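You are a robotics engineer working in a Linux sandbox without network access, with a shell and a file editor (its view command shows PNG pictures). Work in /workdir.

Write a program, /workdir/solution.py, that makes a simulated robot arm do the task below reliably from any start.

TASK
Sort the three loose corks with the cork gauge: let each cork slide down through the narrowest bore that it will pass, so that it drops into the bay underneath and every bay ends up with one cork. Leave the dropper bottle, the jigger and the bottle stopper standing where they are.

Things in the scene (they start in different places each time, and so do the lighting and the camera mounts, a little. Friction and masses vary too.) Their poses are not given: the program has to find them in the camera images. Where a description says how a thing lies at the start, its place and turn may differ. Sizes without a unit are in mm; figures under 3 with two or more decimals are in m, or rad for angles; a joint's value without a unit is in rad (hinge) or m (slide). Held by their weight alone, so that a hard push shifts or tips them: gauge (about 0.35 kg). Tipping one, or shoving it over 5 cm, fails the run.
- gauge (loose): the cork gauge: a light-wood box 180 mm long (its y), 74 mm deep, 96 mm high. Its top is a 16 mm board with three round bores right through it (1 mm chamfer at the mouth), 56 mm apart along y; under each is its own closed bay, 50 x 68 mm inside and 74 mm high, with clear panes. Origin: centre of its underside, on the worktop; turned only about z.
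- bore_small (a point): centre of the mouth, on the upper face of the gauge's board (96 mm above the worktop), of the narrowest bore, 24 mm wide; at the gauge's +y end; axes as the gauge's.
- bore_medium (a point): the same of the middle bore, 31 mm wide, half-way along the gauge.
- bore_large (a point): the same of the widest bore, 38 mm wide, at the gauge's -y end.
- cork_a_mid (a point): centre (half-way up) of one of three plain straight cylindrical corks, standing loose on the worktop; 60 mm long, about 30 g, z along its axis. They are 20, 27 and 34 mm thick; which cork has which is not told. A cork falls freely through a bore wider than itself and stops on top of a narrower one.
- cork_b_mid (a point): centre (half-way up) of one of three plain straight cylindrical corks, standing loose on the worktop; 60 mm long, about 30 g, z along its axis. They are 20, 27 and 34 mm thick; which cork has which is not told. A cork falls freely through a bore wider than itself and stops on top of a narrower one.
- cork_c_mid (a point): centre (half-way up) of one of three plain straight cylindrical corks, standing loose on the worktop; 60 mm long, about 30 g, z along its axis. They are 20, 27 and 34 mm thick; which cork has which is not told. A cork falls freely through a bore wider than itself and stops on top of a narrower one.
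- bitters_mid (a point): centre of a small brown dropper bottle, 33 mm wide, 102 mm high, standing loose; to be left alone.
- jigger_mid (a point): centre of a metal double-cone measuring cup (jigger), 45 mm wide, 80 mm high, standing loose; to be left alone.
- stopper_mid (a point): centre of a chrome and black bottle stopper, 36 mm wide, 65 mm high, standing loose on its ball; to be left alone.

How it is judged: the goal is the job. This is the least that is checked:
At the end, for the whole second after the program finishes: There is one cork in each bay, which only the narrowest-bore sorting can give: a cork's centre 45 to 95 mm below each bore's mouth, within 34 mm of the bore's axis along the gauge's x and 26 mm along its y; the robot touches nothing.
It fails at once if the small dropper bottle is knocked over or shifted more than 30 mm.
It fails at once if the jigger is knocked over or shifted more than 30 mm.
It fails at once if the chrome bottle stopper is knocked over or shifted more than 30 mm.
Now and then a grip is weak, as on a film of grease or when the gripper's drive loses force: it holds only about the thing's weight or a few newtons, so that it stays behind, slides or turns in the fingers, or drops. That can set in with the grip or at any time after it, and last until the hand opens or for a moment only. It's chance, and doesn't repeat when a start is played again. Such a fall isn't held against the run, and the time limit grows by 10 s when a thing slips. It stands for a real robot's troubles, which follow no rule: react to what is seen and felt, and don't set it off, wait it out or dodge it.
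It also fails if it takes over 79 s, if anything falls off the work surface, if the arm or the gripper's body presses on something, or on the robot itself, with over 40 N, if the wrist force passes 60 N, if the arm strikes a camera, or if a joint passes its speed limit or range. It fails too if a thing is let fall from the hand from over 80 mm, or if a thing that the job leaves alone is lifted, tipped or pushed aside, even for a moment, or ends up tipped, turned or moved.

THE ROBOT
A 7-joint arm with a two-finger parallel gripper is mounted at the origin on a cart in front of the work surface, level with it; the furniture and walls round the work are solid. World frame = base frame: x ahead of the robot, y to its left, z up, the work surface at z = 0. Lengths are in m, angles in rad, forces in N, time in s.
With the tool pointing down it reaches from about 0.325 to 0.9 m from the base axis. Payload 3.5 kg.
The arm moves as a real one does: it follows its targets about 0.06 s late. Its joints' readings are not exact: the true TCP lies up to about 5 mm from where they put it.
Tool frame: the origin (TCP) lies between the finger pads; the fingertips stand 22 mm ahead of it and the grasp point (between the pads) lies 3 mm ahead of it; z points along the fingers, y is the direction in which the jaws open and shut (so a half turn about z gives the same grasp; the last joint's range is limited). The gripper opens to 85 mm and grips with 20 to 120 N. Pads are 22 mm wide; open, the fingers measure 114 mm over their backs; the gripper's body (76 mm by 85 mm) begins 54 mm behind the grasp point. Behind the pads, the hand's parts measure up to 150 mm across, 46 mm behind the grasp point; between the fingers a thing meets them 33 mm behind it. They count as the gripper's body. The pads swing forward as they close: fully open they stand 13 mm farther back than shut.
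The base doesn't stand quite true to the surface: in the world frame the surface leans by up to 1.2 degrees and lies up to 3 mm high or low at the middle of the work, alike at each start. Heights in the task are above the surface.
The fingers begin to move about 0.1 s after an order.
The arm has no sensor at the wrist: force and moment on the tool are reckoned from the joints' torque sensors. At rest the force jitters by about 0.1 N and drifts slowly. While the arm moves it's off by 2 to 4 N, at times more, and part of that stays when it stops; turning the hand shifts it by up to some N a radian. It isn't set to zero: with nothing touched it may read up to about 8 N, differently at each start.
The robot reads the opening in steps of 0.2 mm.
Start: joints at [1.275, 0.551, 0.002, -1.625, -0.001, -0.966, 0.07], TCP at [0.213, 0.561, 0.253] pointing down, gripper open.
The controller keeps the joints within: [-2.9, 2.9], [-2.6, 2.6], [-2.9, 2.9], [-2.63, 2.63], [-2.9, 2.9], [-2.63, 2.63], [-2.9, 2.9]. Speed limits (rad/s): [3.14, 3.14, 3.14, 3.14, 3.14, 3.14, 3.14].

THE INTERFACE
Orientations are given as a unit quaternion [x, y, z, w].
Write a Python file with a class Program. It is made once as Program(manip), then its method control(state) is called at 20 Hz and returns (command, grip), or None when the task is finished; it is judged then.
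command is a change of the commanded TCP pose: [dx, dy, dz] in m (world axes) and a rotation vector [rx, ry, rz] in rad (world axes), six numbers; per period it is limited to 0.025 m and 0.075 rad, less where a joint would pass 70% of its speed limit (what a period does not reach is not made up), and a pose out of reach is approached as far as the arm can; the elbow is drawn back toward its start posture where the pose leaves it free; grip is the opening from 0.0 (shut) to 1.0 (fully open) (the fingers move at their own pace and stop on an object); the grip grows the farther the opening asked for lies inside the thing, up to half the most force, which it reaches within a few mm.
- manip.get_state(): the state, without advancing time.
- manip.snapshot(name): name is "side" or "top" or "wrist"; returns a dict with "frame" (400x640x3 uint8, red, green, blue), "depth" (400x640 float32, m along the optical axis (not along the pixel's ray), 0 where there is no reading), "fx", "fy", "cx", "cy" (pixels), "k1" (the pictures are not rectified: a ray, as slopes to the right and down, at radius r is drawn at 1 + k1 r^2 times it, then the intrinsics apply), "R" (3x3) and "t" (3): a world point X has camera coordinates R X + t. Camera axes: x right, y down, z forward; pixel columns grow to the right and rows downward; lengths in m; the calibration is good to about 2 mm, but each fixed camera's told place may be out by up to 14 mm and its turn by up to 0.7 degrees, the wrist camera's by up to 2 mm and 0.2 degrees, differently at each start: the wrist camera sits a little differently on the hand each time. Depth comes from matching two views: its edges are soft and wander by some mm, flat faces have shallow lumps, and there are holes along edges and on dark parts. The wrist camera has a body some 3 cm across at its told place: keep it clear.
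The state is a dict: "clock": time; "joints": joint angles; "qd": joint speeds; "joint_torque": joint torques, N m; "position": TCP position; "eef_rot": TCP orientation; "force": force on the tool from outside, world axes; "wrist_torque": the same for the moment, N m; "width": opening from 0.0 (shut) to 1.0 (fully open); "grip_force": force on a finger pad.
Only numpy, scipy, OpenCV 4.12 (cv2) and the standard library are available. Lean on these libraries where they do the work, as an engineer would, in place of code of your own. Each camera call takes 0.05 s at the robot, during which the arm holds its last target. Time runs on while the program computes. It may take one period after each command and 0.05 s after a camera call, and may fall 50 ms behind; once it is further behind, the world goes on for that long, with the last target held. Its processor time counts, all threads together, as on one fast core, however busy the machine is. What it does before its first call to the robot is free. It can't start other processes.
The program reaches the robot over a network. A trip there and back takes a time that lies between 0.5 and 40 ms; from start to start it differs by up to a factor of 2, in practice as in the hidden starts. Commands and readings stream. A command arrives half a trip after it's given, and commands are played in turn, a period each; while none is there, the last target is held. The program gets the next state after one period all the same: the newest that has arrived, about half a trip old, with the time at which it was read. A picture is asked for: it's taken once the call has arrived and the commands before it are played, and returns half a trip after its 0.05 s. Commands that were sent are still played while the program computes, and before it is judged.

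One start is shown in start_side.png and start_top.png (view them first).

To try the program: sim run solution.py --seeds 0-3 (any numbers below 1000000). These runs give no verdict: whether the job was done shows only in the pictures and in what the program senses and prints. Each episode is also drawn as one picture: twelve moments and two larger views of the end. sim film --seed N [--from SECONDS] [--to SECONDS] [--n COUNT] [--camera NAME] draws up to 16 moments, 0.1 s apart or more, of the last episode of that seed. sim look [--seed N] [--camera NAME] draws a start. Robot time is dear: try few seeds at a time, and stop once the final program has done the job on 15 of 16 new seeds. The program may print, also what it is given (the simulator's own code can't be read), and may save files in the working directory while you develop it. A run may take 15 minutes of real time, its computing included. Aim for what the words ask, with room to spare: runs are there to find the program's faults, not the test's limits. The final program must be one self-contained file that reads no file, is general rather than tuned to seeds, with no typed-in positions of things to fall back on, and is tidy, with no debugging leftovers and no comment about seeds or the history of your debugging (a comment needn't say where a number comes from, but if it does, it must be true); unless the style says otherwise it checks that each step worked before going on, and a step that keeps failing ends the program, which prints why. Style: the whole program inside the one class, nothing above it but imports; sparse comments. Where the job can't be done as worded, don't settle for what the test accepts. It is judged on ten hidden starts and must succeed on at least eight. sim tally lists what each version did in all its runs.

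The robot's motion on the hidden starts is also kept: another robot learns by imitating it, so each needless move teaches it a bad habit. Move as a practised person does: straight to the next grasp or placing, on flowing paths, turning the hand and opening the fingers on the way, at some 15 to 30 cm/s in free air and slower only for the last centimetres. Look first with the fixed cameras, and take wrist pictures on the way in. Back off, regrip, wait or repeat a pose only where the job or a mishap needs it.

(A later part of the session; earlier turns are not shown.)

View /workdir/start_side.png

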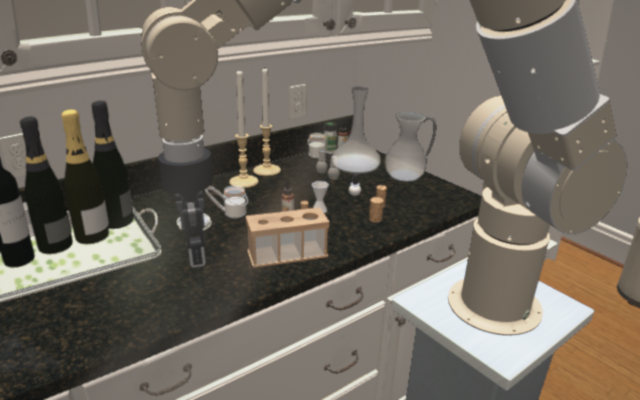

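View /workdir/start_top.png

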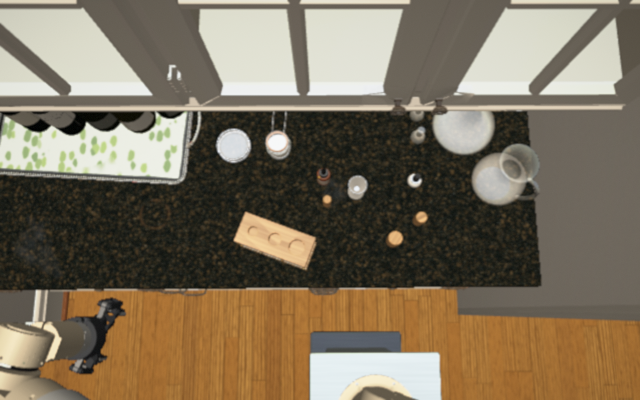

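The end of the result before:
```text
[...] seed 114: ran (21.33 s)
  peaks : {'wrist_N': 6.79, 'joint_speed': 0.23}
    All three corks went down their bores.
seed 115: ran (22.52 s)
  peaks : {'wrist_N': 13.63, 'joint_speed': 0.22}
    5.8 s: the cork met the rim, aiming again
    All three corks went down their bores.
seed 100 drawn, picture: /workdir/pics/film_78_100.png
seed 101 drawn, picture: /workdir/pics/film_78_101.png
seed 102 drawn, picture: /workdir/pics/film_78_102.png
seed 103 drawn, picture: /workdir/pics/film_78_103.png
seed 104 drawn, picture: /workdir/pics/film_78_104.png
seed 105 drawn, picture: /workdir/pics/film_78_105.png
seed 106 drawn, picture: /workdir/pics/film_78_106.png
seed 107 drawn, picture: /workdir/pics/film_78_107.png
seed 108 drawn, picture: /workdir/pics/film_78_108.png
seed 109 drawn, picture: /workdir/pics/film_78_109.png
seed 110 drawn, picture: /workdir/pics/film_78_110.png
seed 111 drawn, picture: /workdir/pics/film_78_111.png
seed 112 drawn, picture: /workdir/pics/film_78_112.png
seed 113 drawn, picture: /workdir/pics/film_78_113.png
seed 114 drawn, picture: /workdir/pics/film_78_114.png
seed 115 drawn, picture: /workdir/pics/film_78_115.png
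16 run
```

```bash
cd /workdir; sim film --seed 105 --from 9.9 --to 12.2 --n 16 --camera wrist; sim film --seed 115 --from 4.2 --to 6.4 --n 16 --camera wrist; python3 - <<'E'
import cv2,numpy as np
W=[];T=[]
for s in range(100,116):
    im=cv2.imread('pics/film_78_%d.png'%s)
    a=cv2.resize(im[675:,:600],(440,330),interpolation=cv2.INTER_AREA);cv2.putText(a,str(s),(380,20),0,.7,(0,255,0),2);W.append(a)
g=lambda L,n:np.vstack([np.hstack(L[i:i+n]) for i in range(0,len(L),n)])
cv2.imwrite('w.png',g(W,4))
E
sim film --seed 100 --from 22.8 --to 22.9 --n 1 --camera side; ls -t pics | head -3
```

View /workdir/w.png

```text
picture: /workdir/pics/part_2_105.png
picture: /workdir/pics/part_3_115.png
picture: /workdir/pics/part_4_100.png
part_4_100.png
part_3_115.png
part_2_105.png
```

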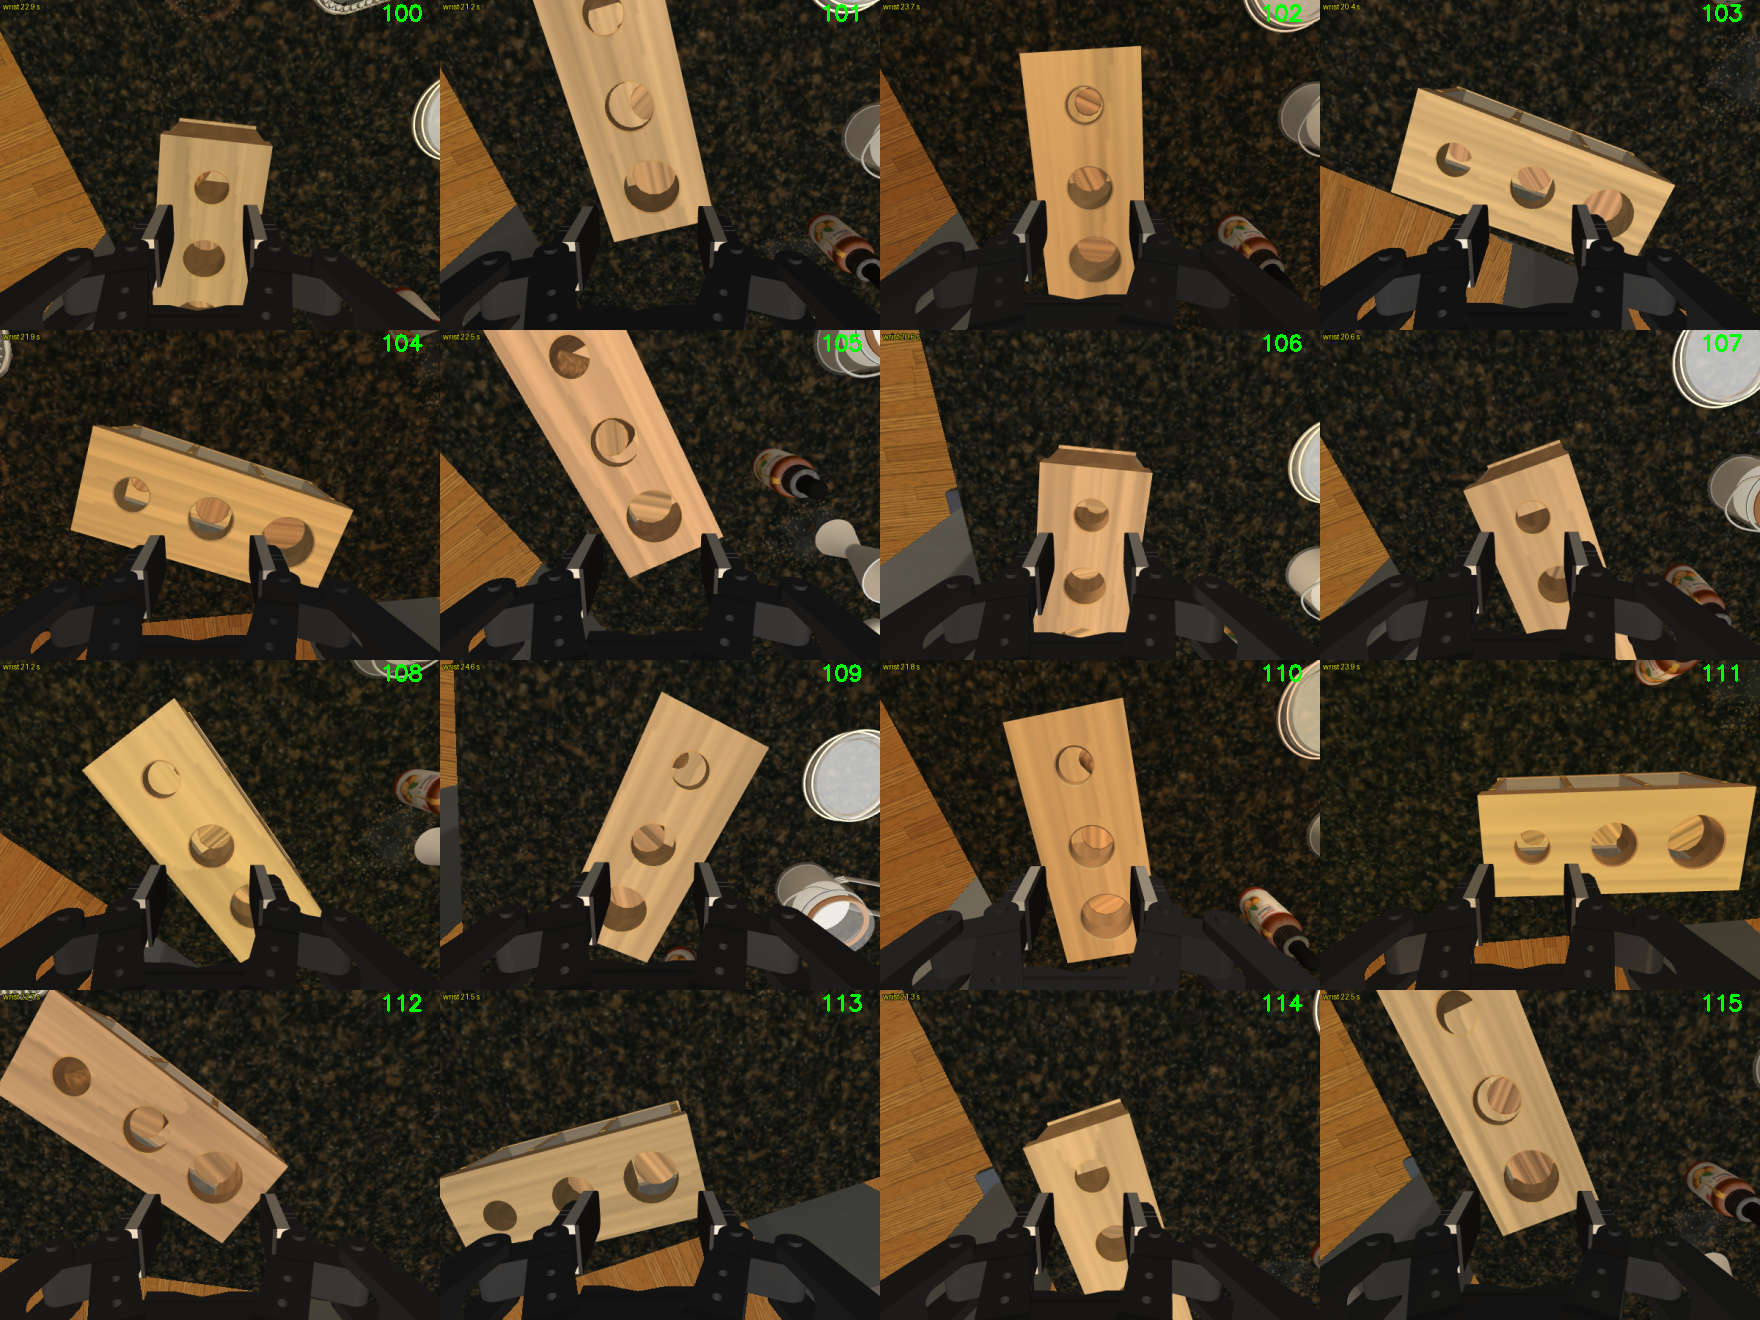

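View /workdir/pics/part_2_105.png

View /workdir/pics/part_3_115.png

View /workdir/pics/part_4_100.png

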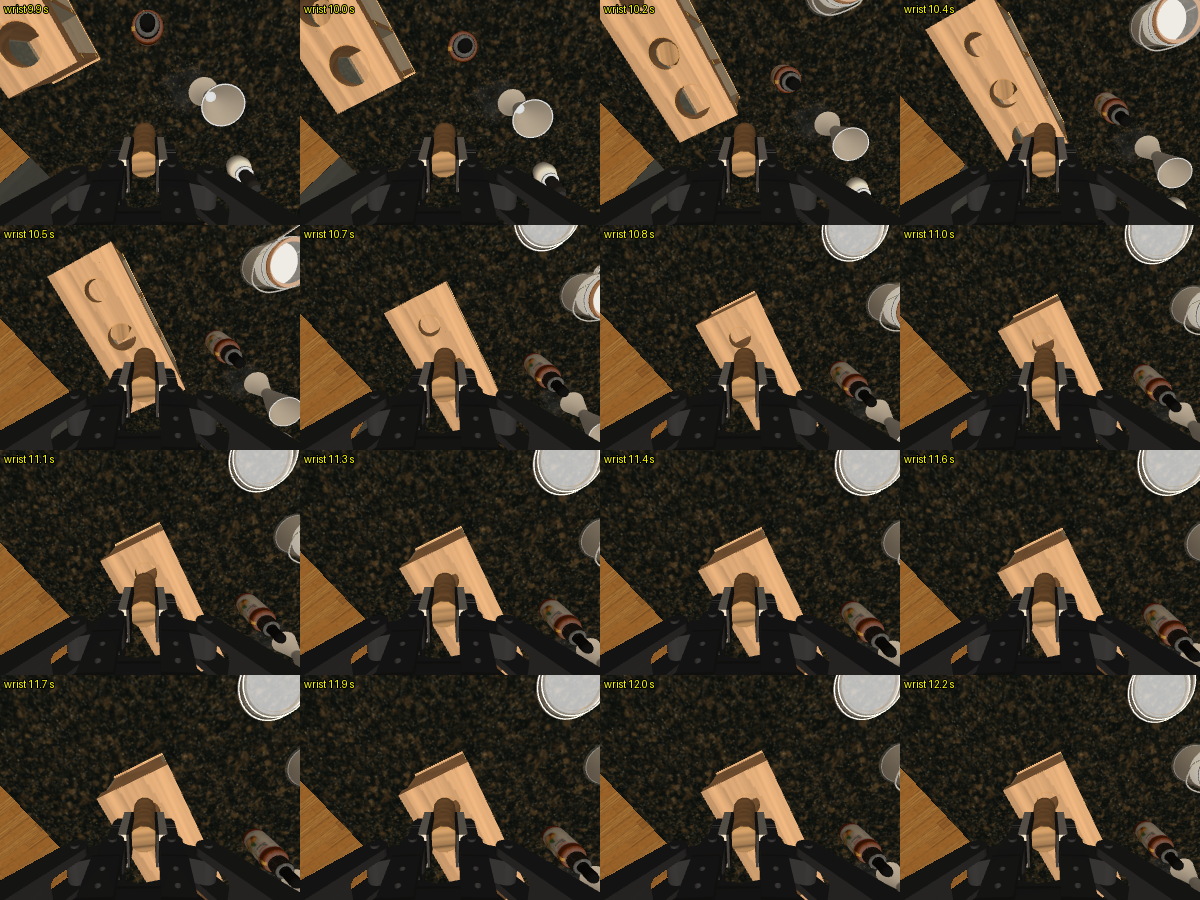

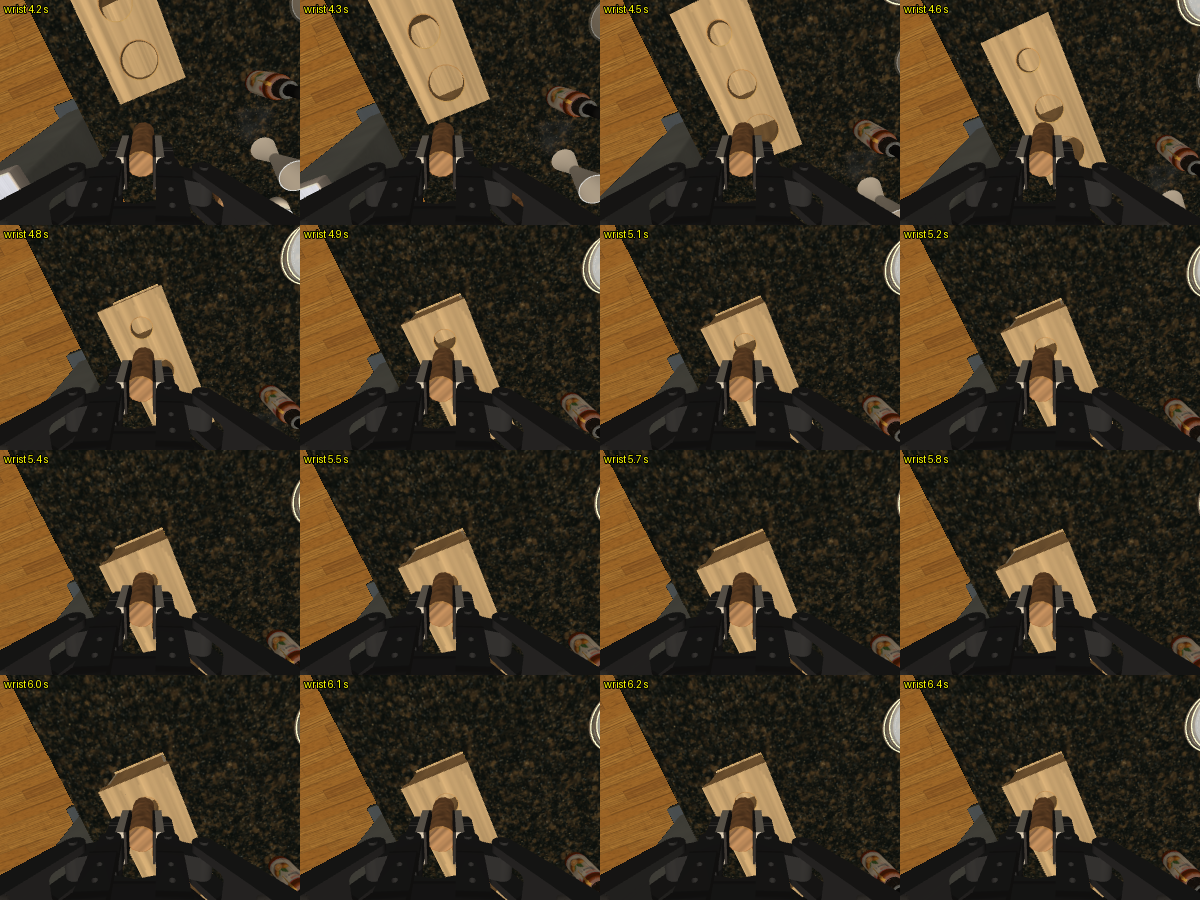

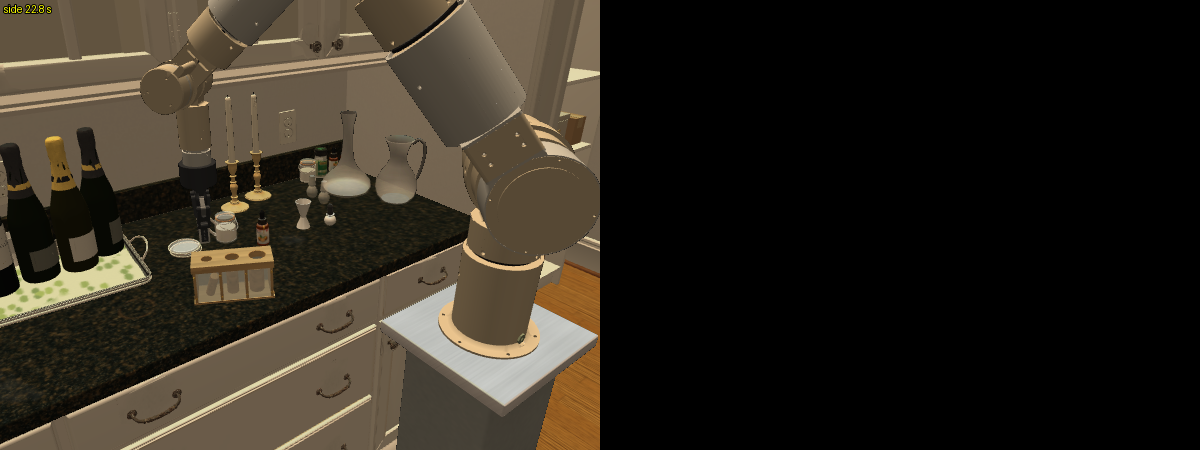

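```bash
cd /workdir && cat solution.py
```

```bash
cd /workdir && cat tail.py; cat show.py; cat v7.py; cat lib.py; sim tally | tail -30
```

```text
from collections import Counter, deque
from contextlib import suppress
from types import SimpleNamespace

import cv2
import numpy as np
from scipy import ndimage
from scipy.optimize import least_squares
from scipy.spatial import cKDTree
from scipy.spatial.transform import Rotation


class Program:
    """Sorts three corks through the bores of the cork gauge.

    A pose is [x, y, z, yaw, pitch, roll] of the TCP; all angles zero is the hand pointing down
    with its camera ahead. A cork's axis runs from its tail (held) to its tip (enters the bore).
    """

    RADII = (0.010, 0.0135, 0.017)
    HALF = 0.030                                                # half a cork's length
    BORES = ((0.056, 0.012), (0.0, 0.0155), (-0.056, 0.019))    # place along the gauge, radius
    BOARD = (0.037, 0.090, 0.096)                               # half depth, half length, height
    START_TCP = (0.213, 0.561, 0.253)
    STROKE = 0.085
    SQUEEZE = 0.0042        # a firmly held cork reads about this much thinner than it is
    FIRM = 30               # least pad force of a sound grip
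    FINGERTIPS = np.array([(-0.011, 0, 0.022), (0.011, 0, 0.022)])
    WRIST = 0.31            # from the TCP back to the wrist joint
    WRIST_ROOM = 0.12       # kept between the wrist of a leaning hand and the wall cupboards
    CELL = 0.004
    PERIOD = 0.05
    SMOOTHING = np.array([1, 2, 3, 3, 3, 2, 1]) / 15
    FAST, NEAR, CREEP = 0.28, 0.14, 0.025
    TURN_RATES = (1.2, 0.6, 0.6)
    MAX_TRIES = 4

    class Mishap(Exception):
        pass

    class Contact(Mishap):
        pass

    def __init__(self, manip):
        self.manip = manip
        self.rays = {}
        self.path = []
        self.opening = self.STROKE
        self.held = None
        self.corks = []
        self.empty = {0, 1, 2}
        self.over_bore = None
        self.registered = False
        self.top_shift = np.zeros(3)
        self.script = self.job()

    def control(self, state):
        self.state = state
        try:
            next(self.script)
        except StopIteration:
            return None
        return self.advance(), self.opening / self.STROKE

    # ---- the job

    def job(self):
        self.start_motion()
        if not any(self.survey() for _ in range(self.MAX_TRIES)):
            print("Stopped: the top camera does not show the gauge and three corks.")
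            return
        setbacks, lost_track = Counter(), False
        while self.empty:
            try:
                if self.held:
                    angle = self.held_angle()
                    yield from self.set_down(angle if abs(angle) < 0.8 else angle - np.copysign(np.pi / 2, angle))
                elif lost_track:
                    yield from self.find_again()
                    lost_track = False
                elif not self.corks:
                    print("Stopped: a cork is nowhere to be seen, and its bay is not known to be filled.")
                    break
                elif (yield from self.sort_next()):
                    setbacks.clear()
                else:
                    setbacks["the cork cannot be taken by one end"] += 1
            except self.Mishap as mishap:
                self.report(mishap)
                setbacks[str(mishap)] += 1
                lost_track = True
            if setbacks and max(setbacks.values()) >= self.MAX_TRIES:
                print(f"Stopped after {self.MAX_TRIES} tries: {max(setbacks, key=setbacks.get)}.")
                break
        else:
            print("All three corks went down their bores.")
        yield from self.wait(len(self.SMOOTHING))

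    def report(self, event):
        print(f"{self.state['clock']:.1f} s: {event}")

    def sort_next(self):
        """Takes the handiest cork; tells whether it was sorted or only laid down for a better grasp."""
        plans = [(self.plan_grasp(cork), cork) for cork in self.corks]
        grasp, cork = min(plans, key=lambda plan: plan[0].cost)
        grasp = yield from self.approach(grasp, cork)
        yield from self.grip(grasp, cork)
        if grasp.direct:
            yield from self.insert()
        else:
            self.report("the cork cannot be taken by one end where it lies, moving it")
            yield from self.set_down(grasp.pose[4])
        return grasp.direct

    def approach(self, grasp, cork):
        self.opening = grasp.opening
        if not self.registered:
            above = np.r_[grasp.pose[:2], 0.17, grasp.pose[3:]]
            self.path = [(above, self.FAST)]
            while np.linalg.norm(self.goal[:2] - above[:2]) > 0.12:
                yield
            grasp.pose[:2] += self.register(self.look("wrist"))
        for _ in range(5):
            self.route(grasp.pose, self.FINGERTIPS, 0.075)
            self.path.append((self.raised(self.path[-1][0], -0.018), 0.09))
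            yield from self.follow()
            seen = self.find_corks(self.look("wrist"), cork)
            if not seen:
                self.corks = [other for other in self.corks if other is not cork]
                raise self.Mishap("the cork is not where it was")
            moved = seen[0].centre - cork.centre
            if cork.surveyed and seen[0].axis[2] == -1 and np.linalg.norm(moved) < 0.025:
                self.shift_map(moved * (1, 1, 0))
            vars(cork).update(vars(seen[0]), size=cork.size)
            planned, grasp = grasp, self.plan_grasp(cork, grasp)
            self.opening = grasp.opening
            still = np.linalg.norm(moved) < (0.012 if cork.axis[2] == -1 else 0.006)
            if still and abs(grasp.pose - planned.pose)[3:].max() < 0.15:
                return grasp
        raise self.Mishap("the cork does not come to rest")

    def grip(self, grasp, cork):
        if grasp.clearance < -0.003:
            raise self.Mishap("there is no room for the fingers round the cork")
        self.path = [(self.raised(grasp.pose, min(self.goal[2] - grasp.pose[2], 0.05)), self.NEAR),
                     (self.raised(grasp.pose, 0.012), self.NEAR), (grasp.pose, 0.08)]
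        yield from self.follow(force_limit=12, within=0.004)
        for _ in range(3):
            if (yield from self.close(grasp.span)):
                break
            self.report("the grip is weak, gripping again")
            yield from self.release(grasp.span)
        else:
            raise self.Mishap("the grip stays weak")
        if grasp.span < 2 * self.HALF:
            thickness = self.width() + self.SQUEEZE
            size = int(np.argmin(abs(2 * np.array(self.RADII) - thickness)))
            if size not in self.empty:
                raise self.Mishap("the opening fits none of the corks that are left")
            for other in self.corks:
                if other.size == size:
                    other.size = cork.size
            cork.size = size
        self.corks = [other for other in self.corks if other is not cork]
        tool = self.rotation(grasp.pose).as_matrix()
        self.held = SimpleNamespace(centre=(cork.centre - grasp.pose[:3]) @ tool, axis=grasp.axis @ tool,
                                    size=cork.size, width=self.width())

    def close(self, span):
        """Shuts the fingers on the cork and tells whether they hold it firmly."""
        self.opening = max(span - 0.024, 0.004)
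        for tick in range(20):
            before = self.width()
            yield
            if self.width() < self.opening + 0.004:
                raise self.Mishap("the fingers closed on nothing")
            if tick > 3 and before - self.width() < 0.001 and self.state["grip_force"] > self.FIRM:
                return True
        return False

    def insert(self):
        size = self.held.size
        for attempt in range(4):
            yaw = self.insertion_yaw()
            self.route(self.pose_over_bore(yaw, 0.034), self.lowest_points(), 0, 0 if attempt else 0.03)
            self.path.append((self.pose_over_bore(yaw, 0.025), 0.06))
            yield from self.follow(within=0.0015 if attempt or abs(self.held_angle()) > 0.2 else None)
            pic = self.look("wrist")
            self.over_bore = size
            cork_seen, gauge_seen = self.measure_held(pic), self.update_gauge(pic)
            if abs(self.held_angle()) > 1.0:
                raise self.Mishap("the cork has turned too far in the fingers")
            aim = self.pose_over_bore(yaw, 0.025) - self.goal
            aimed = gauge_seen and (cork_seen or attempt) and np.hypot(*aim[:2]) < 0.008 and abs(aim[4]) < 0.1
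            if aimed and (yield from self.lower_into_bore(yaw)):
                break
        else:
            raise self.Mishap("the cork does not go into its bore")
        yield from self.release(2 * self.RADII[size])
        self.path = [(self.raised(self.goal, 0.045), 0.2)]
        yield from self.follow()
        yield
        if self.stands_proud(self.look("wrist"), size):
            raise self.Mishap("the cork did not drop through")
        self.empty.remove(size)
        self.over_bore = None

    def lower_into_bore(self, yaw):
        tip = self.held.centre + self.HALF * self.held.axis
        depth = min(((tip - self.FINGERTIPS) @ self.held.axis).min() - 0.004, 0.045)
        if depth < 0.02:
            raise self.Mishap("the cork sits too deep in the fingers to be lowered far enough")
        self.path = [(self.pose_over_bore(yaw, height), speed) for height, speed in
                     ((0.021, 0.07), (0.007, 0.07), (-0.003, self.CREEP), (-depth, 0.075))]
        try:
            yield from self.follow(force_limit=8, within=0.003)
        except self.Contact:
            self.report("the cork met the rim, aiming again")
            return False
        except self.Mishap:
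            tip_height = self.state["position"][2] + self.rotation(self.sent).apply(tip)[2] - self.gauge.centre[2]
            if self.held or tip_height > -0.008:
                raise
            self.report("the cork slipped out inside its bore")
        return True

    def set_down(self, pitch):
        """Puts the held cork on a free spot; a lying one is turned across the arm's reach."""
        held = self.held
        spot = self.free_spot()
        along = self.rotation([0, 0, 0, 0, pitch, 0]).apply(held.axis)
        across = self.azimuth(along) if abs(along[2]) < 0.5 else 0
        yaws = self.azimuth(spot) + np.pi / 2 - across + np.pi * np.arange(-2, 3)
        yaws = yaws[abs(yaws - self.azimuth(spot)) < 2.0]
        pose = np.array([*spot, 0, yaws[abs(yaws - self.goal[3]).argmin()], pitch, 0])
        tool = self.rotation(pose)
        ground = self.plane @ np.r_[spot, 1]
        pose[:2] -= tool.apply(held.centre)[:2]
        pose[2] = ground + 0.002 - tool.apply(self.lowest_points())[:, 2].min()
        self.over_bore = None
        self.route(pose, self.lowest_points(), 0.03, 0.03)
        self.path += [(self.raised(pose, 0.012), self.NEAR), (pose, self.CREEP)]
        with suppress(self.Contact):
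            yield from self.follow(force_limit=12, within=0.002)
        yield from self.release(held.width + self.SQUEEZE)
        self.corks.append(SimpleNamespace(centre=pose[:3] + tool.apply(held.centre), axis=tool.apply(held.axis),
                                          size=held.size, support=ground, surveyed=False))
        self.path = [(self.raised(self.goal, 0.07), 0.2)]
        yield from self.follow()
        yield from self.wait(2)

    def release(self, thickness):
        self.held = None
        self.opening = min(thickness + 0.016, self.STROKE)
        for _ in range(20):
            yield
            if self.width() > thickness + 0.001:
                return
        raise self.Mishap("the fingers do not open")

    def find_again(self):
        """Finds the loose corks anew: from above the mishap, with the top camera, then behind the gauge."""
        self.opening = min(max(self.width() + 0.016, 0.05), self.STROKE)
        yield from self.wait(4)
        size, self.over_bore = self.over_bore, None
        nearest, farthest = self.front_edge + 0.08, self.overhead_edge - self.WRIST_ROOM
        here = np.r_[np.clip(self.goal[0], nearest, farthest), self.goal[1], 0.19, self.goal[3], 0, 0]
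        behind = np.r_[farthest, self.gauge.centre[1], 0.17, 0, 0, 0]
        for pose, camera in ((here, "wrist"), (self.home, "top"), (behind, "wrist")):
            self.route(pose, self.FINGERTIPS, 0, 0.04 if pose is here else 0)
            yield from self.follow(within=0.01)
            pic = self.look(camera)
            if camera == "wrist":
                self.update_gauge(pic)
            self.take_stock(self.find_corks(pic))
            if size in self.missing() and camera == "wrist" and self.seen_in_bay(pic, size):
                self.empty.remove(size)
            if not self.missing():
                return
        if size in self.missing():
            self.report("the cork fell over its bore and is nowhere outside, so it is taken to be in")
            self.empty.remove(size)

    def missing(self):
        return self.empty - {cork.size for cork in self.corks}

    def take_stock(self, seen):
        """Takes corks seen in new places for those that are missing."""
        for cork in seen:
            if self.missing() and all(np.linalg.norm(cork.centre - known.centre) > 0.015 for known in self.corks):
                cork.size = min(self.missing(), key=lambda size: abs(self.RADII[size] - cork.radius))
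                self.corks.append(cork)

    # ---- planning

    def grasp_options(self, cork, planned):
        """Yields (axis, yaw, pitch, span, direct, cost); only a direct grasp can go on to the bore."""
        thickness = 2 * self.RADII[cork.size]
        azimuth = self.azimuth(cork.centre)
        lean = np.arccos(min(abs(cork.axis[2]), 1))
        down = -np.copysign(1, cork.axis[2]) * cork.axis
        if lean < 0.2:
            for yaw in [planned.pose[3]] if planned else self.goal[3] + np.radians(np.arange(-180, 180, 15)):
                yield down, yaw, 0.0, thickness, True, 0.0
            if cork.centre[0] > self.overhead_edge - 0.06:
                for turn in (-0.7, 0, 0.7):
                    yield down, azimuth + turn, -0.35, thickness, True, 1.0
            return
        lying = lean > 1.3
        for axis in (down, -down) if lying else (down,):
            yaw = self.azimuth(axis)
            if abs(np.cos(yaw - azimuth)) < 0.5 or lean < 0.8:
                yield axis, yaw, -lean / 2, thickness, True, 0.0
            for half_turn in (0, np.pi):
                yield axis, yaw + half_turn, 0.0, thickness, lean < 0.8, 0.5 if lean < 0.8 else 8.0
            if lying:
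                for pitch in (-0.4, 0.4):
                    yield axis, yaw, pitch, thickness, False, 9.0
                for pitch in (0.0, -0.5, 0.5):
                    yield axis, yaw + np.pi / 2, pitch, 2 * self.HALF, False, 10 + abs(pitch)

    def plan_grasp(self, cork, planned=None):
        """The cheapest grasp with room round it; a planned turn of the hand is kept while it has room."""
< truncated lines 324-635 >
...ng, self.blur(standing[:, 2]))
        skirt = 0.008 + 0.3 * np.maximum(2 * self.HALF - standing[:, 2], 0)
        for cork in self.corks:
            other &= np.linalg.norm(standing[:, :2] - cork.centre[:2], axis=1) > self.RADII[cork.size] + skirt
        standing = standing[other]
        standing = standing[np.argsort(-standing[:, 2])]
        standing = standing[np.unique(np.round(standing[:, :2] / 0.005) @ (1000, 1), return_index=True)[1]]
        gap, nearest = cKDTree(standing[:, :2]).query(standing[:, :2], 9)
        standing[:, 2] = np.where(gap < 0.008, standing[nearest, 2], 0).max(1) + 0.006
        self.clutter = standing[(gap < 0.008).sum(1) > 2]
        return True

    def occupancy(self, pic):
        """A plan of the worktop: 1 where something stands, -1 where it is bare, 0 where it is not seen."""
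        cells = np.floor((pic.points[:, :2] - (0.2, -0.5)) / self.CELL).astype(int)
        plan = np.zeros((175, 300), np.float32)
        inside = ((cells >= 0) & (cells < plan.shape)).all(1)
        plan[tuple(cells[inside & (abs(pic.height) < 0.012)].T)] = -1
        plan[tuple(cells[inside & (pic.height > 0.045) & (pic.height < 0.11)].T)] = 1
        return plan

    def register(self, pic):
        """Shifts the top camera's map onto what the wrist camera sees."""
        n = round(0.04 / self.CELL)
        seen = self.occupancy(pic)[n:-n, n:-n]
        if (seen > 0).sum() < 15:
            raise self.Mishap("the wrist camera sees too little to place the map")
        score = cv2.matchTemplate(np.maximum(self.top_view, 0), seen, cv2.TM_CCORR)
        score = cv2.GaussianBlur(score, (3, 3), 0.7)
        shift = self.CELL * (n - np.array(np.unravel_index(score.argmax(), score.shape)))
        self.plane, self.registered = pic.plane, True
        self.shift_map(np.r_[shift, 0])
        for points in [self.clutter, self.gauge.centre] + [cork.centre for cork in self.corks]:
            points[..., 2] += points[..., :2] @ pic.plane[:2] + pic.plane[2]
        self.update_gauge(pic)
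        return shift

    def shift_map(self, shift):
        """Moves all that is known only from the top camera's survey."""
        self.top_shift += shift
        self.clutter += shift
        self.front_edge += shift[0]
        self.overhead_edge += shift[0]
        for thing in self.corks + [self.gauge]:
            if thing.surveyed:
                thing.centre = thing.centre + shift

    def in_footprint(self, points, margin):
        local = (points - self.gauge.centre) @ self.gauge.frame
        return (abs(local[..., :2]) < np.array(self.BOARD[:2]) + margin).all(-1)

    def blur(self, height):
        """How far the top camera smears the gauge's outline at these heights."""
        return 0.01 + 0.2 * np.maximum(self.BOARD[2] - height[:, None], 0)

    def find_corks(self, pic, sought=None):
        """The loose corks on the worktop or on the gauge, the likeliest first."""
        coarse = pic.name == "top"
        keep = np.flatnonzero((pic.woody | pic.overexposed) & (pic.height > 0.008) & (pic.height < 0.17))
        points, height, woody = pic.points[keep], pic.height[keep], pic.woody[keep]
        keep = (points[:, 0] > self.front_edge - 0.01) & (np.hypot(points[:, 0], points[:, 1]) < 0.8)
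        beside = ~self.in_footprint(points, self.blur(height) if coarse else 0.004)
        keep &= beside | (height > self.BOARD[2] + (0.009 if coarse else 0.004))
        if sought:
            keep &= (abs(points - sought.centre) < 0.07).all(1)
        if not coarse:
            keep &= (abs(self.in_tool(pic, points) - (0, 0, -0.05)) > (0.04, 0.08, 0.075)).any(1)
        gap = np.zeros(len(points))
        gap[keep] = cKDTree(self.clutter[:, :2]).query(points[keep, :2], distance_upper_bound=0.02)[0]
        keep = gap > np.where(woody, 0.003, 0.01)
        points, height, gap = points[keep], height[keep], gap[keep]
        radii = [self.RADII[sought.size]] if sought else self.RADII
        x, y, _ = pic.points.T
        corks = []
        for group in self.clusters(points[:, :2], 0.004, 1 if coarse else 2):
            cork = np.median(gap[group]) > 0.009 and self.fit_loose_cork(pic, points[group], height[group], radii)
            if not cork:
                continue
            if coarse:
                # The dropper bottle has a brown shoulder, but a dark middle.
                middle = pic.chroma[(abs(x - cork.centre[0]) < 0.007) & (abs(y - cork.centre[1]) < 0.007)]
                cork.rank = -np.median(middle) if len(middle) else 0
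            else:
                cork.rank = np.linalg.norm(cork.centre - sought.centre) if sought else -len(group)
            if not coarse or cork.rank < -40:
                corks.append(cork)
        return sorted(corks, key=lambda cork: cork.rank)

    def fit_loose_cork(self, pic, points, height, radii):
        coarse = pic.name == "top"
        top = np.percentile(height, 90)
        floor = self.BOARD[2] if top > self.BOARD[2] and self.in_footprint(points.mean(0), 0.005) else 0
        if not floor and not 0.014 < top < 0.072:
            return None
        support = np.median(points[:, 2] - height) + floor
        cap = points[height > top - (0.012 if coarse else 0.002)]
        spread = 2 * np.sqrt(abs(np.linalg.eigvalsh(np.cov(cap[:, :2].T))))
        tall = abs(top - floor - 2 * self.HALF) < (0.012 if coarse else 0.004)
        if tall and spread[0] > max(0.5 * spread[1], 0.005) and spread[1] < 0.022:
            centre = np.r_[cap[:, :2].mean(0), support + self.HALF]
            cork = SimpleNamespace(centre=centre, axis=np.array([0, 0, -1.0]), radius=1.06 * spread.mean())
        else:
            turn, lean = np.radians(np.mgrid[0:360:15, 90 if coarse else 18:91:18].reshape(2, -1))
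            axes = np.c_[np.sin(lean) * np.cos(turn), np.sin(lean) * np.sin(turn), -np.cos(lean)]
            cork = self.fit_cylinder(points, pic.eye, axes, radii)
            if cork.miss > (0.0025 if coarse else 0.0013) or np.ptp(points @ cork.axis) < 0.025:
                return None
        cork.size = int(np.argmin(abs(np.array(self.RADII) - cork.radius)))
        cork.support, cork.surveyed = support, False
        return cork

    def surface_distance(self, points, centre, axis, radius):
        offset = points - centre
        along = (offset * axis).sum(-1)
        across = np.sqrt(np.maximum((offset ** 2).sum(-1) - along ** 2, 0))
        return np.maximum(across - radius, abs(along) - self.HALF)

    def fit_cylinder(self, points, eye, axes, radii):
        """Tries each axis and radius on the points of a cork, then refines the best."""
        points = points[::len(points) // 250 + 1]
        view = eye - points.mean(0)
        axes = axes * np.where(axes @ view > 0, -1, 1)[:, None]
        side = np.cross(axes, view)
        side /= np.linalg.norm(side, axis=1, keepdims=True)
        front = np.cross(side, axes)
        u, v, w = axes @ points.T, front @ points.T, side @ points.T
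        ends = np.percentile(u, (3, 20), axis=1) + self.HALF
        w0 = np.percentile(w, (5, 95), axis=1).mean(0)
        trials = []
        for radius in radii:
            v0 = np.percentile(v - np.sqrt(np.maximum(radius ** 2 - (w - w0[:, None]) ** 2, 0)), 80, axis=1)
            across = np.hypot(v - v0[:, None], w - w0[:, None]) - radius
            for u0 in ends:
                miss = np.minimum(abs(np.maximum(across, abs(u - u0[:, None]) - self.HALF)), 0.004).mean(1)
                k = miss.argmin()
                frame = np.array([axes[k], front[k], side[k]])
                trials.append((miss[k], radius, np.array([u0[k], v0[k], w0[k]]) @ frame, frame))
        _, radius, centre, frame = min(trials, key=lambda trial: trial[0])

        def axis(p):
            return np.r_[1, p[3:]] @ frame / np.linalg.norm(np.r_[1, p[3:]])

        fit = least_squares(lambda p: 1000 * self.surface_distance(points, centre + p[:3], axis(p), 0.98 * radius),
                            np.zeros(5), loss="cauchy", f_scale=0.6, x_scale=(0.001,) * 3 + (0.03,) * 2,
                            max_nfev=12, xtol=1e-2)
        return SimpleNamespace(centre=centre + fit.x[:3], axis=axis(fit.x), radius=radius,
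                               miss=np.minimum(abs(fit.fun), 4).mean() / 1000)

    def in_tool(self, pic, points):
        return (points - pic.eye) @ (pic.R.T @ self.mount[0]) + self.mount[1]

    def measure_held(self, pic):
        """Finds the cork in the tool frame; the pads keep its axis in the plane between them."""
        radius = self.RADII[self.held.size]
        local = self.in_tool(pic, pic.points[(pic.woody | pic.overexposed) & (pic.height > self.BOARD[2] + 0.003)])
        local = local[(abs(local[:, 1]) < radius + 0.003) & (np.hypot(local[:, 0], local[:, 2] - 0.01) < 0.075)]
        local = local[max(self.clusters(local, 0.003, 3), key=len, default=[])]
        if len(local) < 300:
            if self.state["grip_force"] < self.FIRM:
                self.held = None
                raise self.Mishap("the cork is no longer between the fingers")
            return False
        angles = np.radians(np.arange(-90, 90, 4))
        axes = np.c_[np.sin(angles), 0 * angles, np.cos(angles)]
        cork = self.fit_cylinder(local, self.mount[1], axes, [radius])
        if cork.miss > 0.0012:
            return False
        axis = cork.axis * (1, 0, 1) * np.sign(cork.axis @ (cork.centre - (0, 0, 0.005)))
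        self.held.centre, self.held.axis = cork.centre, axis / np.linalg.norm(axis)
        return True

    def near_bore(self, pic, size, radius):
        """Heights above the mouth of the points seen within a radius of a bore's axis."""
        local = (pic.points[pic.woody | pic.overexposed] - self.mouth(size)) @ self.gauge.frame
        return local[np.hypot(local[:, 0], local[:, 1]) < radius, 2]

    def stands_proud(self, pic, size):
        return (self.near_bore(pic, size, 0.7 * self.RADII[size]) > -0.01).sum() > 30

    def seen_in_bay(self, pic, size):
        return (abs(self.near_bore(pic, size, self.BORES[size][1] + 0.003) + 0.032) < 0.007).sum() > 25

    @staticmethod
    def project(pic, points):
        cam = points @ pic.R.T + pic.t
        slopes = cam[..., :2] / np.maximum(cam[..., 2:], 0.01)
        slopes = slopes * (1 + pic.k1 * np.minimum((slopes ** 2).sum(-1, keepdims=True), 2))
        return slopes * (pic.fx, pic.fy) + (pic.cx, pic.cy), cam[..., 2]

    @staticmethod
    def sample(image, pixels, mode=cv2.INTER_NEAREST):
        return cv2.remap(image, pixels.astype(np.float32), None, mode)

    @staticmethod
    def board_frame(yaw, up):
        y = np.cross(up, [np.cos(yaw), np.sin(yaw), 0])
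        y /= np.linalg.norm(y)
        return np.c_[np.cross(y, up), y, up]

    def find_edges(self, pic, grey, points, outward, span):
        """For outline points that are in view: the nearby bright-to-dark edge and its normal."""
        pixels, depth = self.project(pic, points)
        normal = self.project(pic, points + 0.001 * outward)[0] - pixels
        normal /= np.linalg.norm(normal, axis=1, keepdims=True) + 1e-9
        offsets = np.arange(-span - 1, span + 1.1, 0.5)
        lines = pixels[:, None] + offsets[:, None] * normal[:, None]
        profile = self.sample(grey, lines, cv2.INTER_LINEAR)
        fall = profile[:, :-4] - profile[:, 4:]
        peak = fall.max(1)
        by_peak = abs(np.arange(fall.shape[1]) - fall.argmax(1)[:, None]) <= 3
        weight = np.maximum(fall - 0.7 * peak[:, None], 0) * by_peak
        shift = weight @ offsets[2:-2] / (weight.sum(1) + 1e-9)
        seen = self.sample(pic.depth, lines)
        hidden = ((seen > 0) & (seen < depth[:, None] - 0.02)).any(1)
        inside = ((pixels > span + 2) & (pixels < np.array([638, 398]) - span)).all(1)
        good = inside & ~hidden & (peak > 18)
        return good, (pixels + shift[:, None] * normal)[good], normal[good]

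    def update_gauge(self, pic):
        """Places the board roughly by depth, then finely by its outline and the rims of its bores."""
        a, b, h = self.BOARD
        up = np.r_[-pic.plane[:2], 1] / np.linalg.norm(np.r_[pic.plane[:2], 1])
        yaw = self.azimuth(self.gauge.frame[:, 0])
        frame = self.board_frame(yaw, up)
        local = (pic.points[abs(pic.height - h) < 0.006] - self.gauge.centre) @ frame
        local = local[(abs(local[:, 0]) < a) & (abs(local[:, 1]) < b)]
        if len(local) < 500:
            return False
        centre = self.gauge.centre + up * np.median(local[:, 2])

        cell, n = 0.002, 32     # the search spans more than the bores' spacing, so it cannot settle one bore off
        x, y = np.mgrid[-23 - n:24 + n, -50 - n:51 + n] * cell
        pixels, depth = self.project(pic, centre + np.dstack([x, y]) @ frame[:, :2].T)
        seen = self.sample(pic.depth, pixels)
        evidence = (abs(seen - depth) < 0.005).astype(np.float32) - (seen > depth + 0.008)
        board = (abs(x) < a) & (abs(y) < b)
        for along, radius in self.BORES:
            board &= np.hypot(x, y - along) > radius
        template = (2 * board[n:-n, n:-n] - 1).astype(np.float32)
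        score = cv2.matchTemplate(evidence, template, cv2.TM_CCORR)
        i, j = np.unravel_index(score.argmax(), score.shape)
        rows, columns = template.shape
        if score[i, j] < 0.75 * np.count_nonzero(evidence[i:i + rows, j:j + columns]):
            return False
        centre = centre + frame[:, :2] @ ((np.array([i, j]) - n) * cell)

        turn = np.linspace(0, 2 * np.pi, 40, endpoint=False)
        ring = np.c_[np.cos(turn), np.sin(turn), 0 * turn]
        model = [ring * (radius + 0.0005) + (0, along, -0.0005) for along, radius in self.BORES]
        outward = [-ring] * 3
        for side in (-1, 1):
            model += [np.linspace((side * a, 0.005 - b, 0), (side * a, b - 0.005, 0), 30),
                      np.linspace((0.005 - a, side * b, 0), (a - 0.005, side * b, 0), 20)]
            outward += [np.tile((side, 0, 0), (30, 1)), np.tile((0, side, 0), (20, 1))]
        model, outward = np.vstack(model), np.vstack(outward) @ frame.T
        grey = cv2.GaussianBlur(pic.frame[..., 1].astype(np.float32), (3, 3), 0.7)

        def place(p, points):
            return centre + frame[:, :2] @ p[:2] + points @ self.board_frame(yaw + p[2], up).T

        p = np.zeros(3)
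        for span in (8, 3):
            good, found, normal = self.find_edges(pic, grey, place(p, model), outward, span)
            if good.sum() < 40:
                return False
            fit = least_squares(lambda q: ((self.project(pic, place(q, model[good]))[0] - found) * normal).sum(1),
                                p, loss="soft_l1", f_scale=0.5, x_scale=(0.001, 0.001, 0.01), max_nfev=12, xtol=1e-3)
            p = fit.x
        if np.median(abs(fit.fun)) > 1.8:
            return False
        self.gauge = SimpleNamespace(centre=place(p, np.zeros(3)), frame=self.board_frame(yaw + p[2], up),
                                     surveyed=False)
        return True
```

```text

import pickle,time,os
Base=Program
np.set_printoptions(precision=4,suppress=True,linewidth=200)
class Program(Base):
    def __init__(s,m):
        super().__init__(m); s.log=[]; s.pics=[]; s.id='%06d'%(int.from_bytes(os.urandom(3),'big')%1000000); print('id',s.id)
        snap=m.snapshot
        class W:
            def snapshot(_,n):
                c=snap(n); pickle.dump((s.state['clock'],n,c),open('/workdir/data/r%s_%02d.pkl'%(s.id,len(s.pics)),'wb')); s.pics.append(0); return c
        s.manip=W(); s.worst=0; s.weak=False
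    def p(s,*a): print('  [%.2f]'%s.state['clock'],*a)
    def control(s,st):
        try: r=super().control(st)
        except Exception:
            s.dump(); raise
        s.log.append((st,s.sent.copy(),s.opening))
        w=bool(s.held and st['grip_force']<30)
        if w!=s.weak: s.p('weak' if w else 'not weak',round(st['grip_force'],1),round(s.width()*1e3,1)); s.weak=w
        if r is None: s.dump()
        return r
    def dump(s): pickle.dump(s.log,open('/workdir/data/r%s.pkl'%s.id,'wb'))
    def register(s,pic):
        r=super().register(pic); s.p('shift',r); return r
    def update_gauge(s,pic,*a):
        o=s.gauge.centre.copy(); r=super().update_gauge(pic,*a); s.p('gauge',r,((s.gauge.centre-o)*1e3).round(1)); return r
    def measure_held(s,pic):
        r=super().measure_held(pic); s.p('held',r,(s.held.centre*1e3).round(1),round(np.degrees(s.held_angle()),1)); return r
    def find_corks(s,pic,near=None):
        r=super().find_corks(pic,near); near=near.centre if near else None
        if s.registered and (near is None or not r or abs(r[0].axis[2])<.99 or np.linalg.norm(r[0].centre-near)>.006): s.p('corks',pic.name,near,[(c.centre,c.axis.round(2),c.size) for c in r])
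        return r
    def grip(s,g,c):
        s.p('grasp',g.pose.round(3),'clear',round(g.clearance,3),'size',c.size,'direct',g.direct,'span',g.span)
        yield from super().grip(g,c)
    def lower_into_bore(s,yaw):
        n=len(s.log); r=yield from super().lower_into_bore(yaw)
        F=np.array([l[0]['force'] for l in s.log[n:]]); s.p('lowered',r,'dF',np.ptp(F[4:],axis=0).round(1) if len(F)>5 else 0); return r
    def stands_proud(s,pic,size):
        r=super().stands_proud(pic,size); s.p('proud',r,'inbay',(abs(s.near_bore(pic,size,s.BORES[size][1]+.003)+.032)<.007).sum()); return r
from lib import *
import sys
ims=[]
for a in sys.argv[1:]:
    i,ks=a.split(':');pics=[pickle.load(open(f,'rb')) for f in sorted(glob.glob('data/r%s_*'%i))]
    print([round(p[0],2) for p in pics])
    for k in ks.split(','):
        t,n,c=pics[int(k)];im=c['frame'][...,::-1].copy();cv2.putText(im,'%s %.2f'%(i,t),(5,20),0,.7,(0,255,0),2);ims.append(im)
while len(ims)%3:ims.append(ims[0]*0)
cv2.imwrite('w.png',np.vstack([np.hstack(ims[i:i+3]) for i in range(0,len(ims),3)]))
from lib import *
import solution,time
st=pickle.load(open(glob.glob('data/p0*')[0],'rb'))['st'];Q=[]
for f in sorted(glob.glob('data/r*_03.pkl')):
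    A=[pickle.load(open(g,'rb')) for g in sorted(glob.glob(f[:-6]+'*'))];L=[a[2] for a in A]
    class M:
        def snapshot(s,n):return L.pop(0)
    S=solution.Program(M());S.state=st;S.start_motion();S.survey();g0=S.gauge.centre.copy();pic=S.look('wrist');t=time.process_time();sh=S.register(pic);t=time.process_time()-t
    pic=S.look('wrist');E=[min((c.centre-k.centre for k in S.corks),key=np.linalg.norm) for c in S.find_corks(pic)]
    E=min(E,key=np.linalg.norm)[:2]*1e3 if E else np.zeros(2)
    G=[];o=''
    for a in A[4:]:
        S.q=None;pic=S.look(a[1])
        if a[1]=='top':continue
        r=S.update_gauge(pic)
        if r:G.append(S.gauge.centre)
        if S.q:Q.append((S.q[0],S.q[1],r,f[6:12],a[0],S.gauge.centre))
    if G:print(f[6:12],sh,'cork',E.round(0),'gauge',((np.median(G,0)-g0)[:2]*1e3-sh*1e3).round(0),'spread',(np.ptp(G,axis=0)*1e3).round(0),round(t,3))
print(len(Q),np.percentile([q[0] for q in Q],[50,90,99]))
for q in sorted(Q,key=lambda q:-q[0])[:12]:print(q)
print([(round(float(q[0]),2),q[1],q[3],round(q[4],1)) for q in Q if not q[2]])
import pickle,glob,cv2,numpy as np
np.set_printoptions(precision=4,suppress=True,linewidth=160)
def rays(c):
    v,u=np.mgrid[0:400,0:640].astype(np.float32)
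    x=(u-c['cx'])/c['fx'];y=(v-c['cy'])/c['fy']
    a,b=x.copy(),y.copy()
    for _ in range(8):
        s=1+c['k1']*(a*a+b*b);a=x/s;b=y/s
    return np.dstack([a,b,np.ones_like(a)])
def cloud(c):
    return (rays(c)*c['depth'][...,None]-c['t'])@c['R']
def hm(c,lo=-0.02,hi=0.12):
    P=cloud(c);im=cv2.applyColorMap(np.clip((P[...,2]-lo)/(hi-lo)*255,0,255).astype(np.uint8),cv2.COLORMAP_TURBO);im[c['depth']==0]=0
    return im
version 1, probe.py: 8 runs, on seeds 0-7; peak wrist force 0 N, highest fall 0 mm, largest shift of a thing to be left alone 0 mm
version 2, probe2.py: 2 runs, on seeds 1-2; peak wrist force 62 N, highest fall 0 mm, largest shift of a thing to be left alone 0 mm
version 3, dev.py: 4 runs, on seeds 0-3; peak wrist force 43 N, highest fall 45 mm, largest shift of a thing to be left alone 0 mm
version 4, dev.py: 2 runs, on seeds 0-1; peak wrist force 6 N, highest fall 38 mm, largest shift of a thing to be left alone 0 mm
version 5, dev.py: 8 runs, on seeds 4-11; peak wrist force 7 N, highest fall 44 mm, largest shift of a thing to be left alone 0 mm
version 6, dev.py: 6 runs, on seeds 12-17; peak wrist force 28 N, highest fall 75 mm, largest shift of a thing to be left alone 0 mm
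version 7, dev.py: 8 runs, on seeds 17-24; peak wrist force 8 N, highest fall 49 mm, largest shift of a thing to be left alone 0 mm
version 8, dev.py: 8 runs, on seeds 22-29; peak wrist force 35 N, highest fall 47 mm, largest shift of a thing to be left alone 0 mm
version 9, dev.py: 8 runs, on seeds 27-34; peak wrist force 37 N, highest fall 49 mm, largest shift of a thing to be left alone 0 mm
version 10, dev.py: 8 runs, on seeds 30,35-41; peak wrist force 7 N, highest fall 43 mm, largest shift of a thing to be left alone 0 mm
version 11, solution.py as it stands: 16 runs, on seeds 100-115; peak wrist force 16 N, highest fall 43 mm, largest shift of a thing to be left alone 0 mm
```

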